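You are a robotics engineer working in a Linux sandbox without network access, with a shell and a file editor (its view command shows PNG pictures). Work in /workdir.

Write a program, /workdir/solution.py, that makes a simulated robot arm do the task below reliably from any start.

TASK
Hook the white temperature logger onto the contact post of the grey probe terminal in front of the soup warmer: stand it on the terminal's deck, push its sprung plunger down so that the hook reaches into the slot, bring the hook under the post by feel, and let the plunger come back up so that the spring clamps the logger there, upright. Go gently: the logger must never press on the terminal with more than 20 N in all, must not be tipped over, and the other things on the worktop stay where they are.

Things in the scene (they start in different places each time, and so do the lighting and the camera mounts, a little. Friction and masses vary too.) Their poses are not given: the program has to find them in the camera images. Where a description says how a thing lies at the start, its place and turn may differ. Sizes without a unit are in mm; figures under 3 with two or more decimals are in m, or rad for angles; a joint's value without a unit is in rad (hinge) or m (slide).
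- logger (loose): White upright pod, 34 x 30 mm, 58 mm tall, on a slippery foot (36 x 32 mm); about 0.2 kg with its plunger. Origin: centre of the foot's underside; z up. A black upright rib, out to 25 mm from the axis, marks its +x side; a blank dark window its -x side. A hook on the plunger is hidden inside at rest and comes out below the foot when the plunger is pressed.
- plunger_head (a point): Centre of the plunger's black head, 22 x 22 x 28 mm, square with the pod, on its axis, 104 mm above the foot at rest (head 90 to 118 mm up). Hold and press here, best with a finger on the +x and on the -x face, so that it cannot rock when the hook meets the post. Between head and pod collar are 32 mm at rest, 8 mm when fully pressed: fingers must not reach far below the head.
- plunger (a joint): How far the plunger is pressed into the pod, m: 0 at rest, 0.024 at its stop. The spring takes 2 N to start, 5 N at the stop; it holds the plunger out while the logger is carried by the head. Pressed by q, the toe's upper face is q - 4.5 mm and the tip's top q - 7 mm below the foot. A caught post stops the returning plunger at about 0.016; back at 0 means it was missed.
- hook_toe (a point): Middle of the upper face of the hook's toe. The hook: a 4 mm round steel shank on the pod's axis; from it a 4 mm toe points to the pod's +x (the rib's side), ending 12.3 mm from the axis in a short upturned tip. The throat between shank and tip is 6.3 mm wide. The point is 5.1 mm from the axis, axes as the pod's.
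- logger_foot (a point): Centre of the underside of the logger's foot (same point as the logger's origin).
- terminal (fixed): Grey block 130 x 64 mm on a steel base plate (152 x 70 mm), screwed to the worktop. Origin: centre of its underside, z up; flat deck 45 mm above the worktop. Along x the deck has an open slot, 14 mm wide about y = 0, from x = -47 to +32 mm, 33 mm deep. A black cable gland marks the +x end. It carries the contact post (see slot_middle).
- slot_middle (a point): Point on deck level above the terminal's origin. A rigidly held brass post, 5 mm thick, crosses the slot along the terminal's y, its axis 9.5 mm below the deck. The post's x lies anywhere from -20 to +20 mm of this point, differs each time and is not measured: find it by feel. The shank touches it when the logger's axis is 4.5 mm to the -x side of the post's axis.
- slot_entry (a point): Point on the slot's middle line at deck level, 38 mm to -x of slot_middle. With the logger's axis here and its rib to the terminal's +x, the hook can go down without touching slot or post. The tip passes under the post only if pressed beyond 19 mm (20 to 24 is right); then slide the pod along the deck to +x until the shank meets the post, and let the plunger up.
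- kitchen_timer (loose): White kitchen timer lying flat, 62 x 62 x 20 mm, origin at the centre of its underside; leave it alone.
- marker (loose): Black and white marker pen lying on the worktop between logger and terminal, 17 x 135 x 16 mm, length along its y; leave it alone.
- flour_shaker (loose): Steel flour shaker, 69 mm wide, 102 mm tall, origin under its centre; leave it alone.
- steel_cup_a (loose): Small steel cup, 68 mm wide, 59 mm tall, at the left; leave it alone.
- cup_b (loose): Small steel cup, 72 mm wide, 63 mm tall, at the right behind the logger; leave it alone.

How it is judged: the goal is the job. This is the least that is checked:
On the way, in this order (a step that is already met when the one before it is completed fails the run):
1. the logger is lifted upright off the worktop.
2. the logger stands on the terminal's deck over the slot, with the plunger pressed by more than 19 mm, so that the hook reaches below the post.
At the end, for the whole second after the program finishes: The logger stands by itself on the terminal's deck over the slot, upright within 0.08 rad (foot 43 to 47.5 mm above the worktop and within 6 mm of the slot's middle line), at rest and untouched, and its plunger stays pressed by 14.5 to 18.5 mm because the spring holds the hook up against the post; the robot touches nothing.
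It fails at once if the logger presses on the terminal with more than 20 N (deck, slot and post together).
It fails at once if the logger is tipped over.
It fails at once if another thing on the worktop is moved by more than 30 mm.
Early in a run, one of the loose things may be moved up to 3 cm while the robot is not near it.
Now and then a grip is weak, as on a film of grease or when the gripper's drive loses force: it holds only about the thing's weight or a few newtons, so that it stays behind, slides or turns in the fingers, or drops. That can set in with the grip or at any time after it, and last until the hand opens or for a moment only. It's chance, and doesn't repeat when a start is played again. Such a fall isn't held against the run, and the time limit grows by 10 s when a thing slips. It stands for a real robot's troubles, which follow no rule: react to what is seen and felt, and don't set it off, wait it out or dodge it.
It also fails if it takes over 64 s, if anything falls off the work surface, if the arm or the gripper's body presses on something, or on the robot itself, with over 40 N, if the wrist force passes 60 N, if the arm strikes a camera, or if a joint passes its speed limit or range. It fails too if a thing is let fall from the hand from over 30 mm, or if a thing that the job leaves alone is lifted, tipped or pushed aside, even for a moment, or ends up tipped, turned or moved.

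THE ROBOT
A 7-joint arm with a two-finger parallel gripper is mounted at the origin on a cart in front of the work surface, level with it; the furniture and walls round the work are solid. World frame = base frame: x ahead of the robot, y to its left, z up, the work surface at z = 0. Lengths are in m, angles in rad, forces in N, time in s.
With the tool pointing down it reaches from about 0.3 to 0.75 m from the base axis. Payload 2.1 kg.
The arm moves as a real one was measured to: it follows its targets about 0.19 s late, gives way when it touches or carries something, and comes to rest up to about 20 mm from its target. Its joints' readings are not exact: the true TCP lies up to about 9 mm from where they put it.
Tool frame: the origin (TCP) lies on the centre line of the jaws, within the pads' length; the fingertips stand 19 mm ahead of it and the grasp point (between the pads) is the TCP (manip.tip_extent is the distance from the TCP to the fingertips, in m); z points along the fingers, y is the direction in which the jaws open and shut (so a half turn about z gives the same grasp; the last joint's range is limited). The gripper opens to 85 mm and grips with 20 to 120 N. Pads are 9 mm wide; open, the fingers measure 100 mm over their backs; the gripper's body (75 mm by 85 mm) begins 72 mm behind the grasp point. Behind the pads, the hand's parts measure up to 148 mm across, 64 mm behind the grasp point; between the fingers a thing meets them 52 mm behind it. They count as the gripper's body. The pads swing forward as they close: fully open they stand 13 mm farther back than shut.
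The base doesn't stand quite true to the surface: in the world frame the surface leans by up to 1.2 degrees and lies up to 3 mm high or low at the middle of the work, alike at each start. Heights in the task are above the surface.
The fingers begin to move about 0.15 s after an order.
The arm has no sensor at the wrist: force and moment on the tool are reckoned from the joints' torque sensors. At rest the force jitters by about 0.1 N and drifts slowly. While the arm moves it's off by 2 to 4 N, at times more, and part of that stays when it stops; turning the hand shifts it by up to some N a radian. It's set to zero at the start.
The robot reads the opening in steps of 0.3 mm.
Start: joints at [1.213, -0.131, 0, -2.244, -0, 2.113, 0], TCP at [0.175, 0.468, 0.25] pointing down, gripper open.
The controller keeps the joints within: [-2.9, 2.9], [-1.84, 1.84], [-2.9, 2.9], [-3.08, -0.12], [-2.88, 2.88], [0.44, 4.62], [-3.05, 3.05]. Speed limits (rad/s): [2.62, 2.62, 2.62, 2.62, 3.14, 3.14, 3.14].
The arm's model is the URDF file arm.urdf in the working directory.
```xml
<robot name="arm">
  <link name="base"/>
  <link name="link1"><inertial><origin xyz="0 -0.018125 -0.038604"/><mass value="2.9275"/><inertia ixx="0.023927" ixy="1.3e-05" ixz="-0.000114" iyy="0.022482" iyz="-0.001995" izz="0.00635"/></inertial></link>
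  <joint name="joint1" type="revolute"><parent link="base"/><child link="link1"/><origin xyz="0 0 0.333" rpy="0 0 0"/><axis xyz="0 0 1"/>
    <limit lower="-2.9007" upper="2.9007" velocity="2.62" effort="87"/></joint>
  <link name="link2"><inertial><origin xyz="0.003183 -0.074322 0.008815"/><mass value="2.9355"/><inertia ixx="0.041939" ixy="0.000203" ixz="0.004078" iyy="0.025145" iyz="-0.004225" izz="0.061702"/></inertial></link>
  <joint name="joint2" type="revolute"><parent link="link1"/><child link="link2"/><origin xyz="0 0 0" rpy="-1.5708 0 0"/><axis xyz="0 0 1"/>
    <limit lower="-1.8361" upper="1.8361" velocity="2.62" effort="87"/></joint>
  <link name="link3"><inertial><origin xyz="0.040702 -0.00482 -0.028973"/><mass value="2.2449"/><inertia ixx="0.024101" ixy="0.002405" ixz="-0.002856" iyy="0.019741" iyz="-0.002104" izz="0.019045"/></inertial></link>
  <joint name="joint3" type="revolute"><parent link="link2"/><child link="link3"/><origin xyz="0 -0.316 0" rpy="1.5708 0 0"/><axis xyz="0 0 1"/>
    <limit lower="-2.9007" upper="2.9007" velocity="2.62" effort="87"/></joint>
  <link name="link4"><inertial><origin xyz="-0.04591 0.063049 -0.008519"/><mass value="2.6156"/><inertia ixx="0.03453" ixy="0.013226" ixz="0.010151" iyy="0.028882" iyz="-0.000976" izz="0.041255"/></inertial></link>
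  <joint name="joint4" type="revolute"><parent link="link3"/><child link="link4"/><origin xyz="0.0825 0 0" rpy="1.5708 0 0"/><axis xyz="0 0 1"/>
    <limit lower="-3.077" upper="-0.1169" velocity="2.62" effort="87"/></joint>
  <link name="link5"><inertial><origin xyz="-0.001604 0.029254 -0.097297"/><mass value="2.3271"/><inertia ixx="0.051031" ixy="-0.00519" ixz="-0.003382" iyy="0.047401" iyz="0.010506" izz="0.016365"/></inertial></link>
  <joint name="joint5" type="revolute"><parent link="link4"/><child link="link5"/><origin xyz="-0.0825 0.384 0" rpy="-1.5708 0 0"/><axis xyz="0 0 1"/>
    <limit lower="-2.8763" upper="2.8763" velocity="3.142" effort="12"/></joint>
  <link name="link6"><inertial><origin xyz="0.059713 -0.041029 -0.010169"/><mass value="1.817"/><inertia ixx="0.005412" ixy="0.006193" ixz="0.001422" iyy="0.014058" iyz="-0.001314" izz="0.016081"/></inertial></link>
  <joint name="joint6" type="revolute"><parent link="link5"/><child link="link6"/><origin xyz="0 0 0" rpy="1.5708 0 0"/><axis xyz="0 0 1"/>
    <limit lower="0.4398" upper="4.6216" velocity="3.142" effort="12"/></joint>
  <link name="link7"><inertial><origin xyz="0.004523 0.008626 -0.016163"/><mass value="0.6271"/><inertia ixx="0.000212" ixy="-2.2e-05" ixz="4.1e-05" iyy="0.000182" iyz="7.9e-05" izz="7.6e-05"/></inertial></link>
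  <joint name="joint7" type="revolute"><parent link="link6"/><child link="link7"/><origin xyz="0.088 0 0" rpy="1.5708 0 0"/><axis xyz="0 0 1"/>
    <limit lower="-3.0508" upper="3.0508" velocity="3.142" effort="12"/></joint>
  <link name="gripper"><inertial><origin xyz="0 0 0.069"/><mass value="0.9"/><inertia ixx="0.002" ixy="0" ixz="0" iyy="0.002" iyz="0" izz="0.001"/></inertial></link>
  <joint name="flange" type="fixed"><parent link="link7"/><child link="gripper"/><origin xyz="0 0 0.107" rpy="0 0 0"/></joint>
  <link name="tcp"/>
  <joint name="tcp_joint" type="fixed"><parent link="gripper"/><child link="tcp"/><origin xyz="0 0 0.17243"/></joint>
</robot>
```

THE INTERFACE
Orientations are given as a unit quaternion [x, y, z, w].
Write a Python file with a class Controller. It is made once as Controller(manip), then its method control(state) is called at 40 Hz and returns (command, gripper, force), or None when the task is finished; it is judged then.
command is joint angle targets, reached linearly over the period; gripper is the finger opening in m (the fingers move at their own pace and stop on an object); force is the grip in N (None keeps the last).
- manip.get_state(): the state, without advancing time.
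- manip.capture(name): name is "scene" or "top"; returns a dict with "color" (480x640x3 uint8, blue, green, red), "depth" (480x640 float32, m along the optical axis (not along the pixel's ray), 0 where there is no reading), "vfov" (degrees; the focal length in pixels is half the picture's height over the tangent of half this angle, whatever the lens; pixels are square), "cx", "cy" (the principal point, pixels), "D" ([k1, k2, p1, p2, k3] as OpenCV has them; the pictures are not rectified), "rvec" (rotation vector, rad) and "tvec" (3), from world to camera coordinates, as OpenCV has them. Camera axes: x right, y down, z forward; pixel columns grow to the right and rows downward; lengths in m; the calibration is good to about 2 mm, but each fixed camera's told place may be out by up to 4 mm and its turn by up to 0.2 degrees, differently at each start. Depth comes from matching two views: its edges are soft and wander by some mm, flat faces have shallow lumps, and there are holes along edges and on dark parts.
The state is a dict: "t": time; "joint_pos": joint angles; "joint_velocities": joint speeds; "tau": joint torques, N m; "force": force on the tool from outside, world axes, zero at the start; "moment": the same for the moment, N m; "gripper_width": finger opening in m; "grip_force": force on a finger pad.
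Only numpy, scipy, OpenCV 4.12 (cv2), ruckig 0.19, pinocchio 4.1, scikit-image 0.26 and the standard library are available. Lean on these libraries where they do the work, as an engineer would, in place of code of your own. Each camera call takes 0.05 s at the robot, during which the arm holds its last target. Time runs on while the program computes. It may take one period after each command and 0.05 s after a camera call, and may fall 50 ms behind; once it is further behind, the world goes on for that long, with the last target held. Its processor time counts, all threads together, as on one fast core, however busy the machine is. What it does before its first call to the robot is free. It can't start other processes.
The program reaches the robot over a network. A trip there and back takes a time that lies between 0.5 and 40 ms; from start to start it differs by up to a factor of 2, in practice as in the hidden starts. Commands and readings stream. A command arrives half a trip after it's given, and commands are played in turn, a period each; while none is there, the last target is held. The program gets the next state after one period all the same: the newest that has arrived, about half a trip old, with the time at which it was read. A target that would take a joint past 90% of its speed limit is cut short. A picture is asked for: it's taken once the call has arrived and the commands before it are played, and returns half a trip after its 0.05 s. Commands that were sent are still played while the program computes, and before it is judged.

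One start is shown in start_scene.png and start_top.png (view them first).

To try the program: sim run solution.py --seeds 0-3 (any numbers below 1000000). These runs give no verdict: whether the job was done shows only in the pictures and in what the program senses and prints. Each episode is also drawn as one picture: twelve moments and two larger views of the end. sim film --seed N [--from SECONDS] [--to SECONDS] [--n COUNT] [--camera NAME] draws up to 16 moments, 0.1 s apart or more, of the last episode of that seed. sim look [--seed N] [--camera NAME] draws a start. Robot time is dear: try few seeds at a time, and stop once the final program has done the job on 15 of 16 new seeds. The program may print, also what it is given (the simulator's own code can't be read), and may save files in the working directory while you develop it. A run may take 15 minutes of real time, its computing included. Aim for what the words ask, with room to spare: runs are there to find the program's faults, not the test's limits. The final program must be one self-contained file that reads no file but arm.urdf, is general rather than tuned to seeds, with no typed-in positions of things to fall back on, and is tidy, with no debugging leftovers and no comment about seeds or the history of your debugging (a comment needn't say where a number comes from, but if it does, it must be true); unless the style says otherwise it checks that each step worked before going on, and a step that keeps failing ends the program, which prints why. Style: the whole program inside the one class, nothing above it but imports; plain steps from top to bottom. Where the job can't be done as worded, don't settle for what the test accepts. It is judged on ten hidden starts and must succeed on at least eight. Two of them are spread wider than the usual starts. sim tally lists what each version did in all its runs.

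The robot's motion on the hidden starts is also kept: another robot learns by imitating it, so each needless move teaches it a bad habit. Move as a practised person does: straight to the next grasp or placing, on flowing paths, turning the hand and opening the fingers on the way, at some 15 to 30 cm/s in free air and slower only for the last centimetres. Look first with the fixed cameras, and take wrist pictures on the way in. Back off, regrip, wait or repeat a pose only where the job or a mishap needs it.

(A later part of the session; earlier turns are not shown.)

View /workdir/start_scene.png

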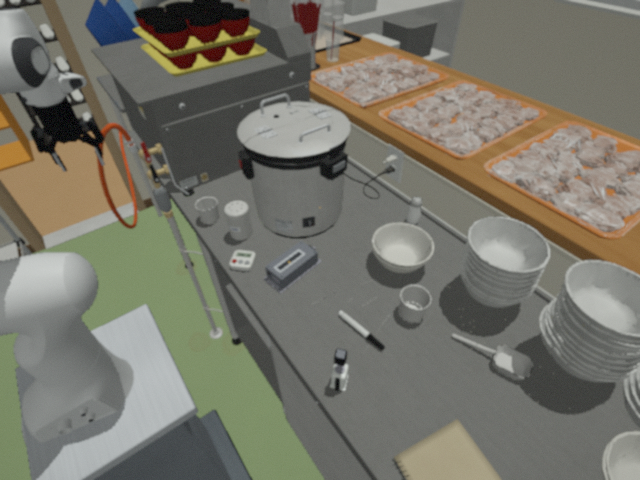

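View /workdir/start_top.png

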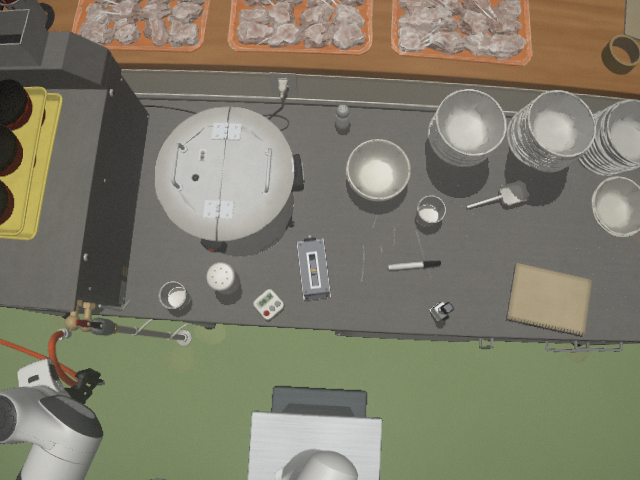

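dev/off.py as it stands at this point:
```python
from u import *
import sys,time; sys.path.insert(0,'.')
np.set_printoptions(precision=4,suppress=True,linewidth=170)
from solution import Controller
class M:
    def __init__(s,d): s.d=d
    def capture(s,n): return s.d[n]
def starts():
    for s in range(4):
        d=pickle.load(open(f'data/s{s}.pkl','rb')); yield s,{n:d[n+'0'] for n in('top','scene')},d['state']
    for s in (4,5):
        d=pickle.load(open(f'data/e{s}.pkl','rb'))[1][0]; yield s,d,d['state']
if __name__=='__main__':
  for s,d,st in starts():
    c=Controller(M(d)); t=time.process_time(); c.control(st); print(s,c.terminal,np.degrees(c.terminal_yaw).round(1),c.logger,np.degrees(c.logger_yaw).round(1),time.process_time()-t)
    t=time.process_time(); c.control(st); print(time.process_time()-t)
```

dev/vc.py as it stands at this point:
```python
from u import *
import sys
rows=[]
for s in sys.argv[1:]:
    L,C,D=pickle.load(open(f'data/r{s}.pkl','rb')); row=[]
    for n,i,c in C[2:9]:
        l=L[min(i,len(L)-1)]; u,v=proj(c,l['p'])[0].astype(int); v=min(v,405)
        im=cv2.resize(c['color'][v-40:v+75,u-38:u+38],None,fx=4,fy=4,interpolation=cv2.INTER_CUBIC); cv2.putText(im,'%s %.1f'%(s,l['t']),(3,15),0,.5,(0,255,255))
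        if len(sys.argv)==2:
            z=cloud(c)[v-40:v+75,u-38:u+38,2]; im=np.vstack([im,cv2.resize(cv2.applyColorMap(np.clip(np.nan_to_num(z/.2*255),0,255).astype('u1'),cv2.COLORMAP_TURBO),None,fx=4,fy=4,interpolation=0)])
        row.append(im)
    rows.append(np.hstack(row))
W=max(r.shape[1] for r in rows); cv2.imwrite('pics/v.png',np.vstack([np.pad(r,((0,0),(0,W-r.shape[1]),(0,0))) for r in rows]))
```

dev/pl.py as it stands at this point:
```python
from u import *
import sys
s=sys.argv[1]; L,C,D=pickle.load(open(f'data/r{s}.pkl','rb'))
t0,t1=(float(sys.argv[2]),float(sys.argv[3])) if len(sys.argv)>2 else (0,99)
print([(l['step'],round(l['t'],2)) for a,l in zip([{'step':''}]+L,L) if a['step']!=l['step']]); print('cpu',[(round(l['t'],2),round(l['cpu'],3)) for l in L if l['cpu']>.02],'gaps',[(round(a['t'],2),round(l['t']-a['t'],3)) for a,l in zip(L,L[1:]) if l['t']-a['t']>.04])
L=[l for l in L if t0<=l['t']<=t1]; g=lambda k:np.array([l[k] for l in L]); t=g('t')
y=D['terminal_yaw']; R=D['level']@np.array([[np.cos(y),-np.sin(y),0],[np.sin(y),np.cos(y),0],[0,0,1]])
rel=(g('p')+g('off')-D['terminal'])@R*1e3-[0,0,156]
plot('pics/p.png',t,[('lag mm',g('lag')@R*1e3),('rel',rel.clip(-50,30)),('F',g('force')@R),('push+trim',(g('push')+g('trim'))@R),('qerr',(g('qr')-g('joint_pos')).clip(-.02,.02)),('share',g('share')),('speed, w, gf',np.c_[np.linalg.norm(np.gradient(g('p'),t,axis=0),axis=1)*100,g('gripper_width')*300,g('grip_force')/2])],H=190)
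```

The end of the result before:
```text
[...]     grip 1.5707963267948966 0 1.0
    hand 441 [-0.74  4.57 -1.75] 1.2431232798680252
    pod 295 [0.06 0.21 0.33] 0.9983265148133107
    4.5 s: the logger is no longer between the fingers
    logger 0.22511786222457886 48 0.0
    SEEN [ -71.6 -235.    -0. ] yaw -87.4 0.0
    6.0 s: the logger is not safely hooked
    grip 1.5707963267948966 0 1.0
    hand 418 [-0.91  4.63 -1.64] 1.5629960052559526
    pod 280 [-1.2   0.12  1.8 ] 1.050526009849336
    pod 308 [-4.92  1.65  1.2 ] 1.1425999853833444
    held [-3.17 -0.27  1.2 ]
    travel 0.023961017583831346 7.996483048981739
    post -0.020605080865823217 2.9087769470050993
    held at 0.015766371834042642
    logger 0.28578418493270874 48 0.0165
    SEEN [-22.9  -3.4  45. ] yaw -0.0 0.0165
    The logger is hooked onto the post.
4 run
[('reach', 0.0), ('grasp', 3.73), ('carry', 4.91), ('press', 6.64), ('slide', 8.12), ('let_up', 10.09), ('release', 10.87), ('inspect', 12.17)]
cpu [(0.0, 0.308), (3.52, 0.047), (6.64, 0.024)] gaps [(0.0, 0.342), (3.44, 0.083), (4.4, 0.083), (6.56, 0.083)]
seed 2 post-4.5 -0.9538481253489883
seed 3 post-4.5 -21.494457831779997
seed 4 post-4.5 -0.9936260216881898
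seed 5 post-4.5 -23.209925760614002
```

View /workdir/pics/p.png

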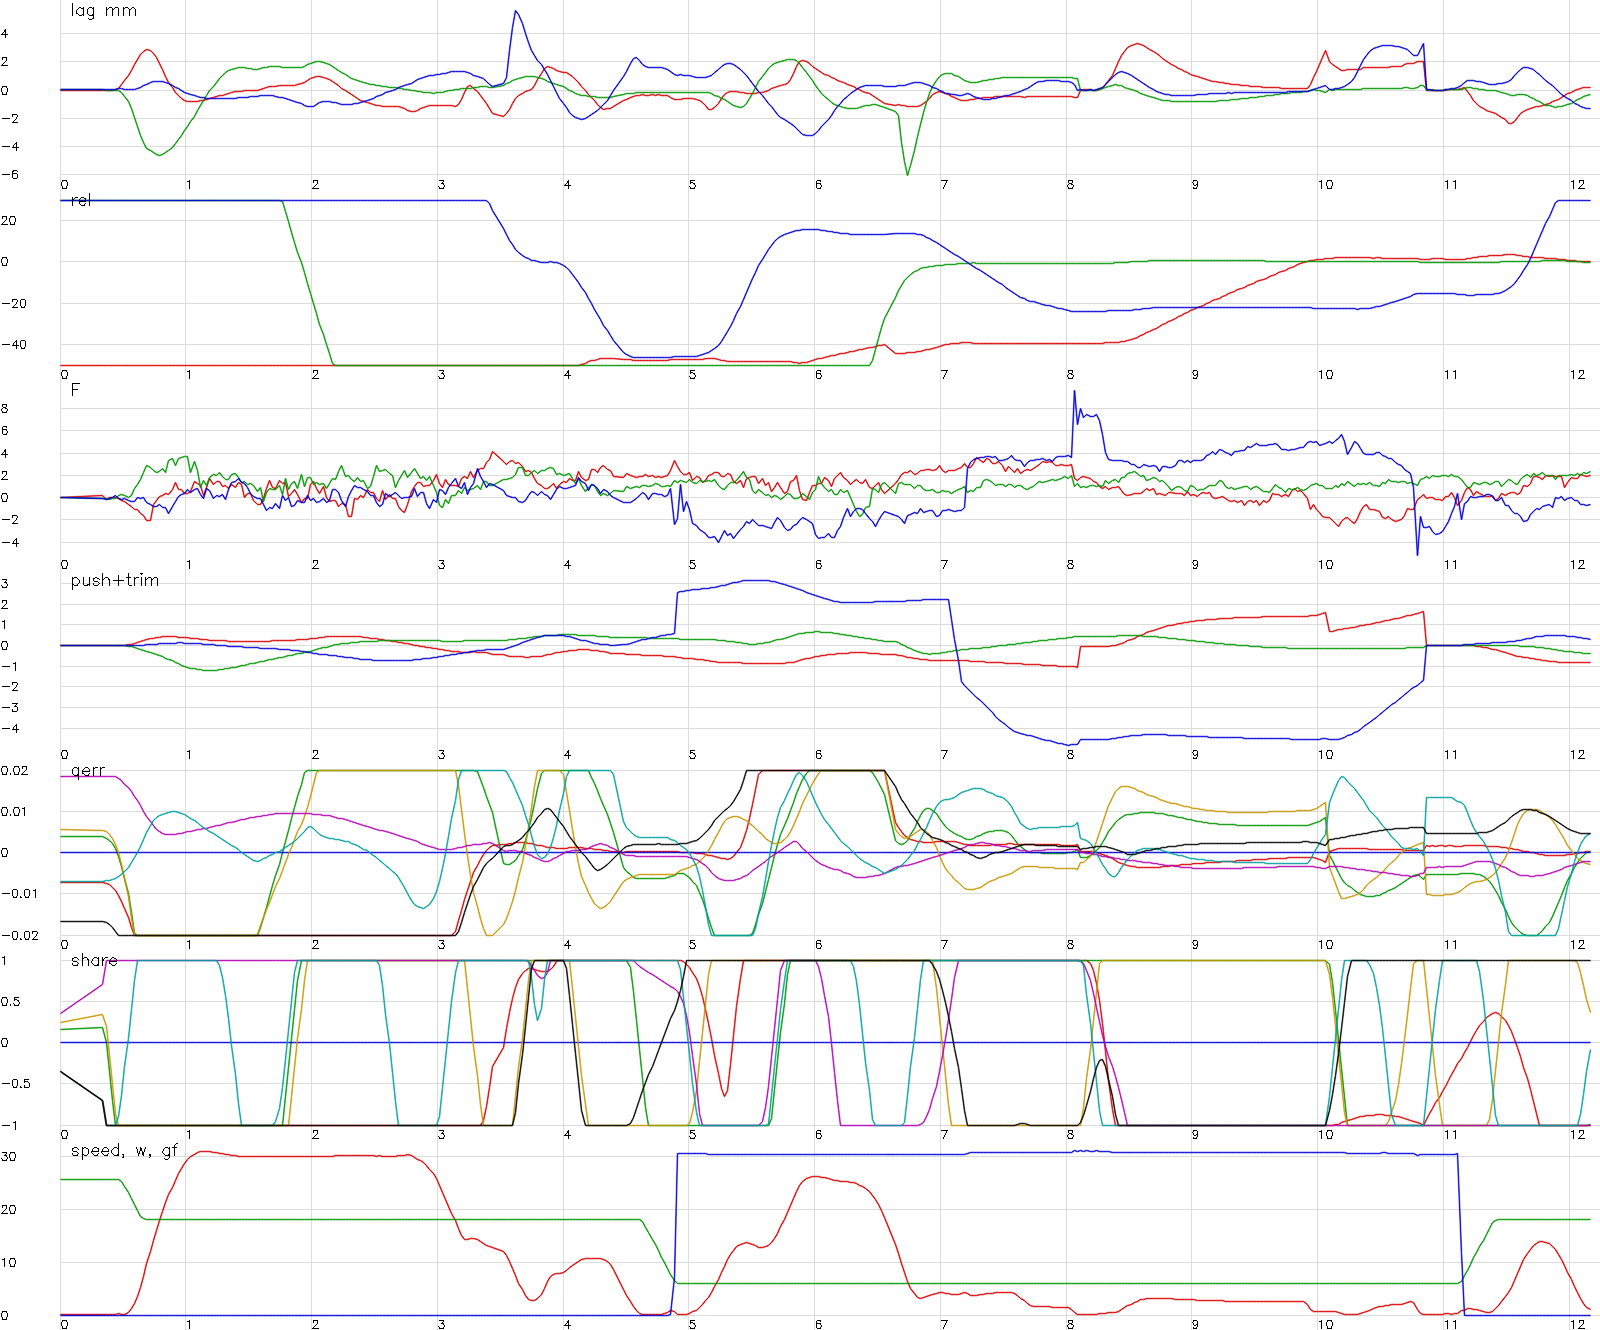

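```bash
cd /workdir; cat > dev/t6.py <<'E'
from off import *
import io,contextlib
from scipy.optimize import least_squares
from scipy.spatial.transform import Rotation as Ro
for s in sys.argv[1:]:
  L,C,D=pickle.load(open(f'data/r{s}.pkl','rb'))
  m=M({n:c for n,i,c in C[:2]}); c=Controller(m)
  with contextlib.redirect_stdout(io.StringIO()): c.control(L[0])
  A=c.axes(c.terminal_yaw)
  for n,i,k in C[2:]:
    m.d[n]=k; v=c.look(n); i=min(i,len(L)-1); j=min(i+1,len(L)-1); T=c.forward(L[i]['joint_pos']*.88+.12*L[j]['joint_pos']); v['hand']=T
    if L[i]['step']!='carry':
        P=(v['points'].reshape(-1,3)-T.translation)@T.rotation; P=P[(np.hypot(P[:,0],P[:,1])<.09)&(P[:,2]>-.155)&(P[:,2]<.015)]; P=P[c.hand_distance(P)<.012]
        Q=P@T.rotation.T
        r=least_squares(lambda x:1e3*c.hand_distance((Q-x[:3]*1e-3)@Ro.from_rotvec(np.r_[x[3:],0]*.01).as_matrix()@T.rotation),np.zeros(5),loss='soft_l1')
        print(s,L[i]['t'],L[i]['step'],'tcp off',r.x[:3].round(1),'rot xy (0.01)',r.x[3:].round(1),'z',T.translation[2].round(3))
    else:
        yaw=c.terminal_yaw; import pinocchio as pin
        ax=T.rotation@pin.rpy.rpyToMatrix(np.pi,D.get('lean',0),D['side']).T; foot=T.translation+L[j+1]['off']-ax[:,2]*.111; yaw=np.arctan2(ax[1,0],ax[0,0]); lv=c.level.copy(); B=c.logger_boxes(0); w=c.window(v,B,foot,yaw,1)
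        seen=c.crop(v['grey'],w); seen=seen/np.median(seen)
        def f(x):
            c.level=lv@c.axes(0)@np.eye(3)*0+Ro.from_rotvec(A@np.r_[x[3:5],0]*.01).as_matrix()@lv
            return np.r_[(c.render(v,B,foot+A@np.r_[x[:2],0]*1e-3,yaw+.03*x[2],w,c.SHADES+.1*x[5:])-seen).ravel(),.04*x[5:]]
        r=least_squares(f,np.zeros(12),lambda x:np.transpose([f(x+e)-f(x-e) for e in np.eye(12)*.5]),loss='cauchy',f_scale=.1,x_scale=3.); c.level=lv
        print(s,'   held',r.x[:5].round(1),'reading tilt',(ax[:,2]@A).round(4))
E
python3 dev/t6.py 0 1 2 3 4 5; python3 dev/vc.py 2 3 5; sim film --seed 5 --from 3.4 --to 4.5 --n 12 --camera scene; python3 dev/pl.py 5 2.5 7
```

View /workdir/pics/v.png

```text
0 3.1833 grasp tcp off [-1.5  4.3  3.4] rot xy (0.01) [ 2.9 -1.4] z 0.177
0 6.7917 inspect tcp off [-0.5  2.3  3.2] rot xy (0.01) [ 1.1 -2.5] z 0.171
0 7.1 grasp tcp off [-0.5  2.9  2.5] rot xy (0.01) [ 1.8 -2.5] z 0.173
0    held [-3.4  4.1  1.5  3.7  5.9] reading tilt [0.0044 0.0007 1.    ]
0 17.075 inspect tcp off [-4.1  2.5  3.9] rot xy (0.01) [1.1 0.4] z 0.194
0 17.2333 grasp tcp off [-4.6  3.4  3.3] rot xy (0.01) [1.9 0.7] z 0.195
0 21.7917 inspect tcp off [-4.7  2.7  3.1] rot xy (0.01) [1.3 0.9] z 0.19
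0 21.9833 grasp tcp off [-5.6  3.7  2.8] rot xy (0.01) [2.3 1.6] z 0.191
0 26.5167 inspect tcp off [-5.2  3.3  2.7] rot xy (0.01) [1.7 1.5] z 0.19
1 3.5 grasp tcp off [ 4.4  7.8 -0.6] rot xy (0.01) [ 3.8 -3.8] z 0.172
1    held [ 0.4  1.1 -1.9 -2.5  1.3] reading tilt [0.0034 0.0006 1.    ]
1 12.6083 inspect tcp off [-1.6  4.3 -1.1] rot xy (0.01) [2.1 0.7] z 0.199
2 4.0333 reach tcp off [-5.6 10.  -3.5] rot xy (0.01) [2.9 2.2] z 0.177
2 4.9 grasp tcp off [-5.6  9.4 -5.2] rot xy (0.01) [2.4 1.5] z 0.12
2    held [-2.5  1.2  2.2  1.   5.9] reading tilt [0.0029 0.0022 1.    ]
2 13.2667 inspect tcp off [-4.2  6.6 -1.5] rot xy (0.01) [ 0.6 -0.7] z 0.202
3 3.7833 reach tcp off [-4.9  8.1 -0.5] rot xy (0.01) [3.2 1.4] z 0.184
3 4.7417 grasp tcp off [-4.7  8.1 -0. ] rot xy (0.01) [3.8 1.1] z 0.125
3    held [-0.9 -0.4  0.9 -1.7  1.6] reading tilt [ 0.0019 -0.0003  1.    ]
3 11.65 inspect tcp off [-3.5  3.8  1. ] rot xy (0.01) [2.  0.1] z 0.206
4 3.4417 reach tcp off [-4.5  1.8  1.6] rot xy (0.01) [-0.5  0. ] z 0.184
4 4.4 grasp tcp off [-5.5  3.4  1.1] rot xy (0.01) [1.2 0.4] z 0.12
4    held [-0.1 -1.3 -0.6 -1.3  0.3] reading tilt [-0.002  -0.0031  1.    ]
4 12.1667 inspect tcp off [-8.5  2.7  1.4] rot xy (0.01) [0.5 0.7] z 0.201
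5 3.7083 reach tcp off [-2.2  8.5 -0.4] rot xy (0.01) [3.7 1.6] z 0.182
5 4.4667 recover tcp off [-2.   8.3 -1.1] rot xy (0.01) [3.1 0.9] z 0.121
5 5.925 inspect tcp off [-2.4  8.6 -0.3] rot xy (0.01) [3.5 1.7] z 0.176
5 6.3917 reach tcp off [-3.1 10.  -0.1] rot xy (0.01) [4.8 2.2] z 0.172
5    held [-0.7 -1.  -1.9 -0.   2.3] reading tilt [-0.0005 -0.0027  1.    ]
5 13.9833 inspect tcp off [-1.3  2.6  0.2] rot xy (0.01) [-0.7 -0.5] z 0.203
picture: /workdir/pics/part_2_5.png
[('reach', 0.0), ('grasp', 3.79), ('recover', 4.47), ('release', 4.88), ('inspect', 5.92), ('reach', 6.02), ('grasp', 6.47), ('carry', 7.58), ('press', 9.36), ('slide', 10.88), ('let_up', 11.96), ('release', 12.68), ('inspect', 13.98)]
cpu [(0.0, 0.32), (6.02, 0.07), (9.36, 0.024)] gaps [(0.0, 0.358), (3.71, 0.083), (4.47, 0.083), (5.92, 0.092), (6.39, 0.083), (9.28, 0.083)]
```

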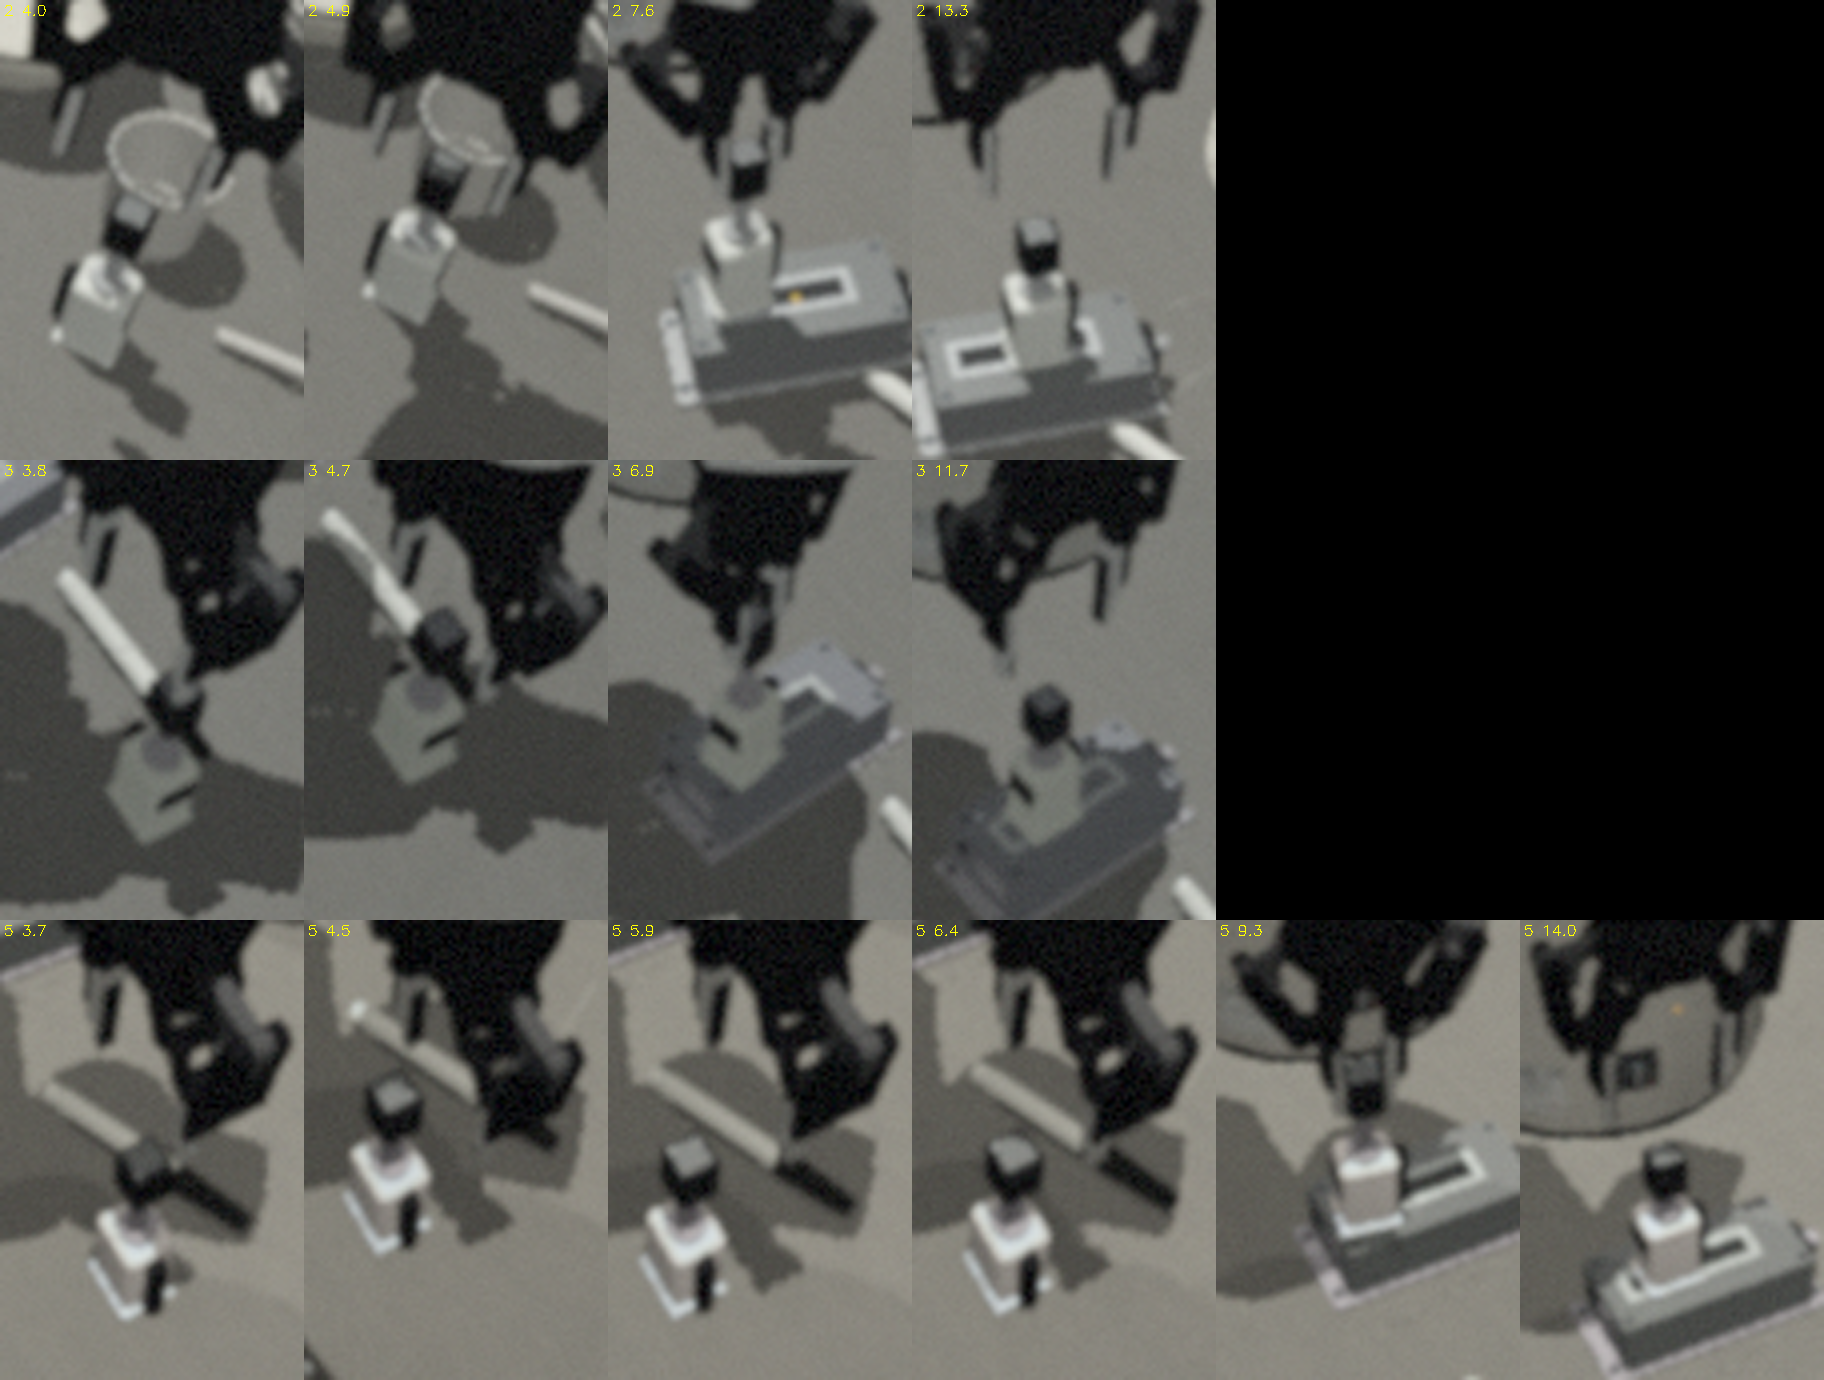

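View /workdir/pics/part_2_5.png

```bash
cd /workdir; python3 -c "
import pickle
L,C,D=pickle.load(open('data/r5.pkl','rb'))
for l in L:
  if 3.3<l['t']<4.5: print(round(l['t'],2),l['p'].round(3),end='; ')"; ls -t pics | head
```

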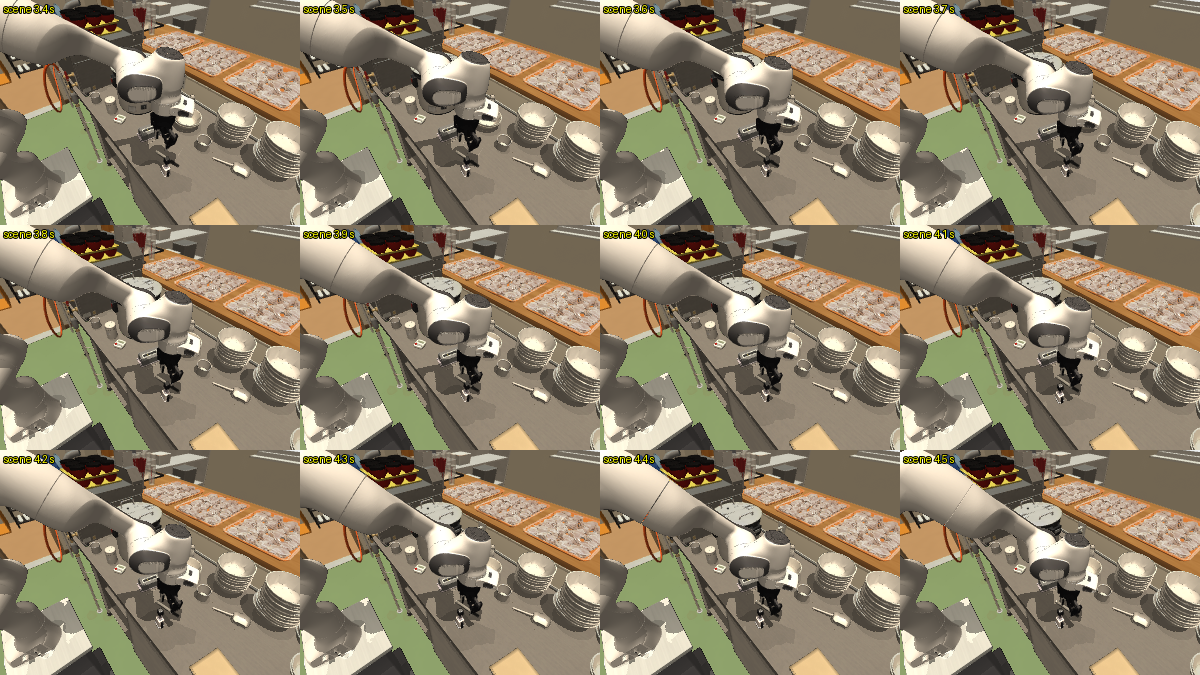

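```text
3.31 [ 0.45  -0.232  0.218]; 3.33 [ 0.452 -0.237  0.218]; 3.36 [ 0.454 -0.242  0.217]; 3.38 [ 0.455 -0.247  0.216]; 3.41 [ 0.457 -0.251  0.215]; 3.43 [ 0.458 -0.254  0.213]; 3.46 [ 0.459 -0.257  0.211]; 3.48 [ 0.459 -0.26   0.209]; 3.51 [ 0.46  -0.263  0.207]; 3.53 [ 0.461 -0.265  0.204]; 3.56 [ 0.462 -0.267  0.201]; 3.58 [ 0.463 -0.269  0.199]; 3.61 [ 0.464 -0.271  0.195]; 3.63 [ 0.464 -0.272  0.192]; 3.66 [ 0.465 -0.273  0.189]; 3.68 [ 0.465 -0.273  0.186]; 3.71 [ 0.466 -0.274  0.183]; 3.79 [ 0.466 -0.274  0.173]; 3.82 [ 0.466 -0.274  0.17 ]; 3.84 [ 0.466 -0.274  0.167]; 3.87 [ 0.465 -0.274  0.165]; 3.89 [ 0.465 -0.274  0.163]; 3.92 [ 0.465 -0.274  0.161]; 3.94 [ 0.465 -0.273  0.16 ]; 3.97 [ 0.465 -0.274  0.158]; 3.99 [ 0.465 -0.274  0.157]; 4.02 [ 0.465 -0.274  0.157]; 4.04 [ 0.465 -0.275  0.156]; 4.07 [ 0.465 -0.275  0.155]; 4.09 [ 0.465 -0.275  0.154]; 4.12 [ 0.465 -0.276  0.153]; 4.14 [ 0.465 -0.276  0.151]; 4.17 [ 0.465 -0.277  0.15 ]; 4.19 [ 0.465 -0.277  0.148]; 4.22 [ 0.465 -0.277  0.146]; 4.24 [ 0.465 -0.277  0.144]; 4.27 [ 0.465 -0.277  0.141]; 4.29 [ 0.465 -0.277  0.139]; 4.32 [ 0.465 -0.277  0.136]; 4.34 [ 0.465 -0.277  0.134]; 4.37 [ 0.465 -0.277  0.131]; 4.39 [ 0.465 -0.277  0.129]; 4.42 [ 0.465 -0.277  0.126]; 4.44 [ 0.465 -0.277  0.124]; 4.47 [ 0.465 -0.277  0.122]; p.png
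part_2_5.png
v.png
film_13_5.png
film_13_4.png
film_13_3.png
film_13_2.png
part_1_0.png
film_9_1.png
film_9_0.png
```

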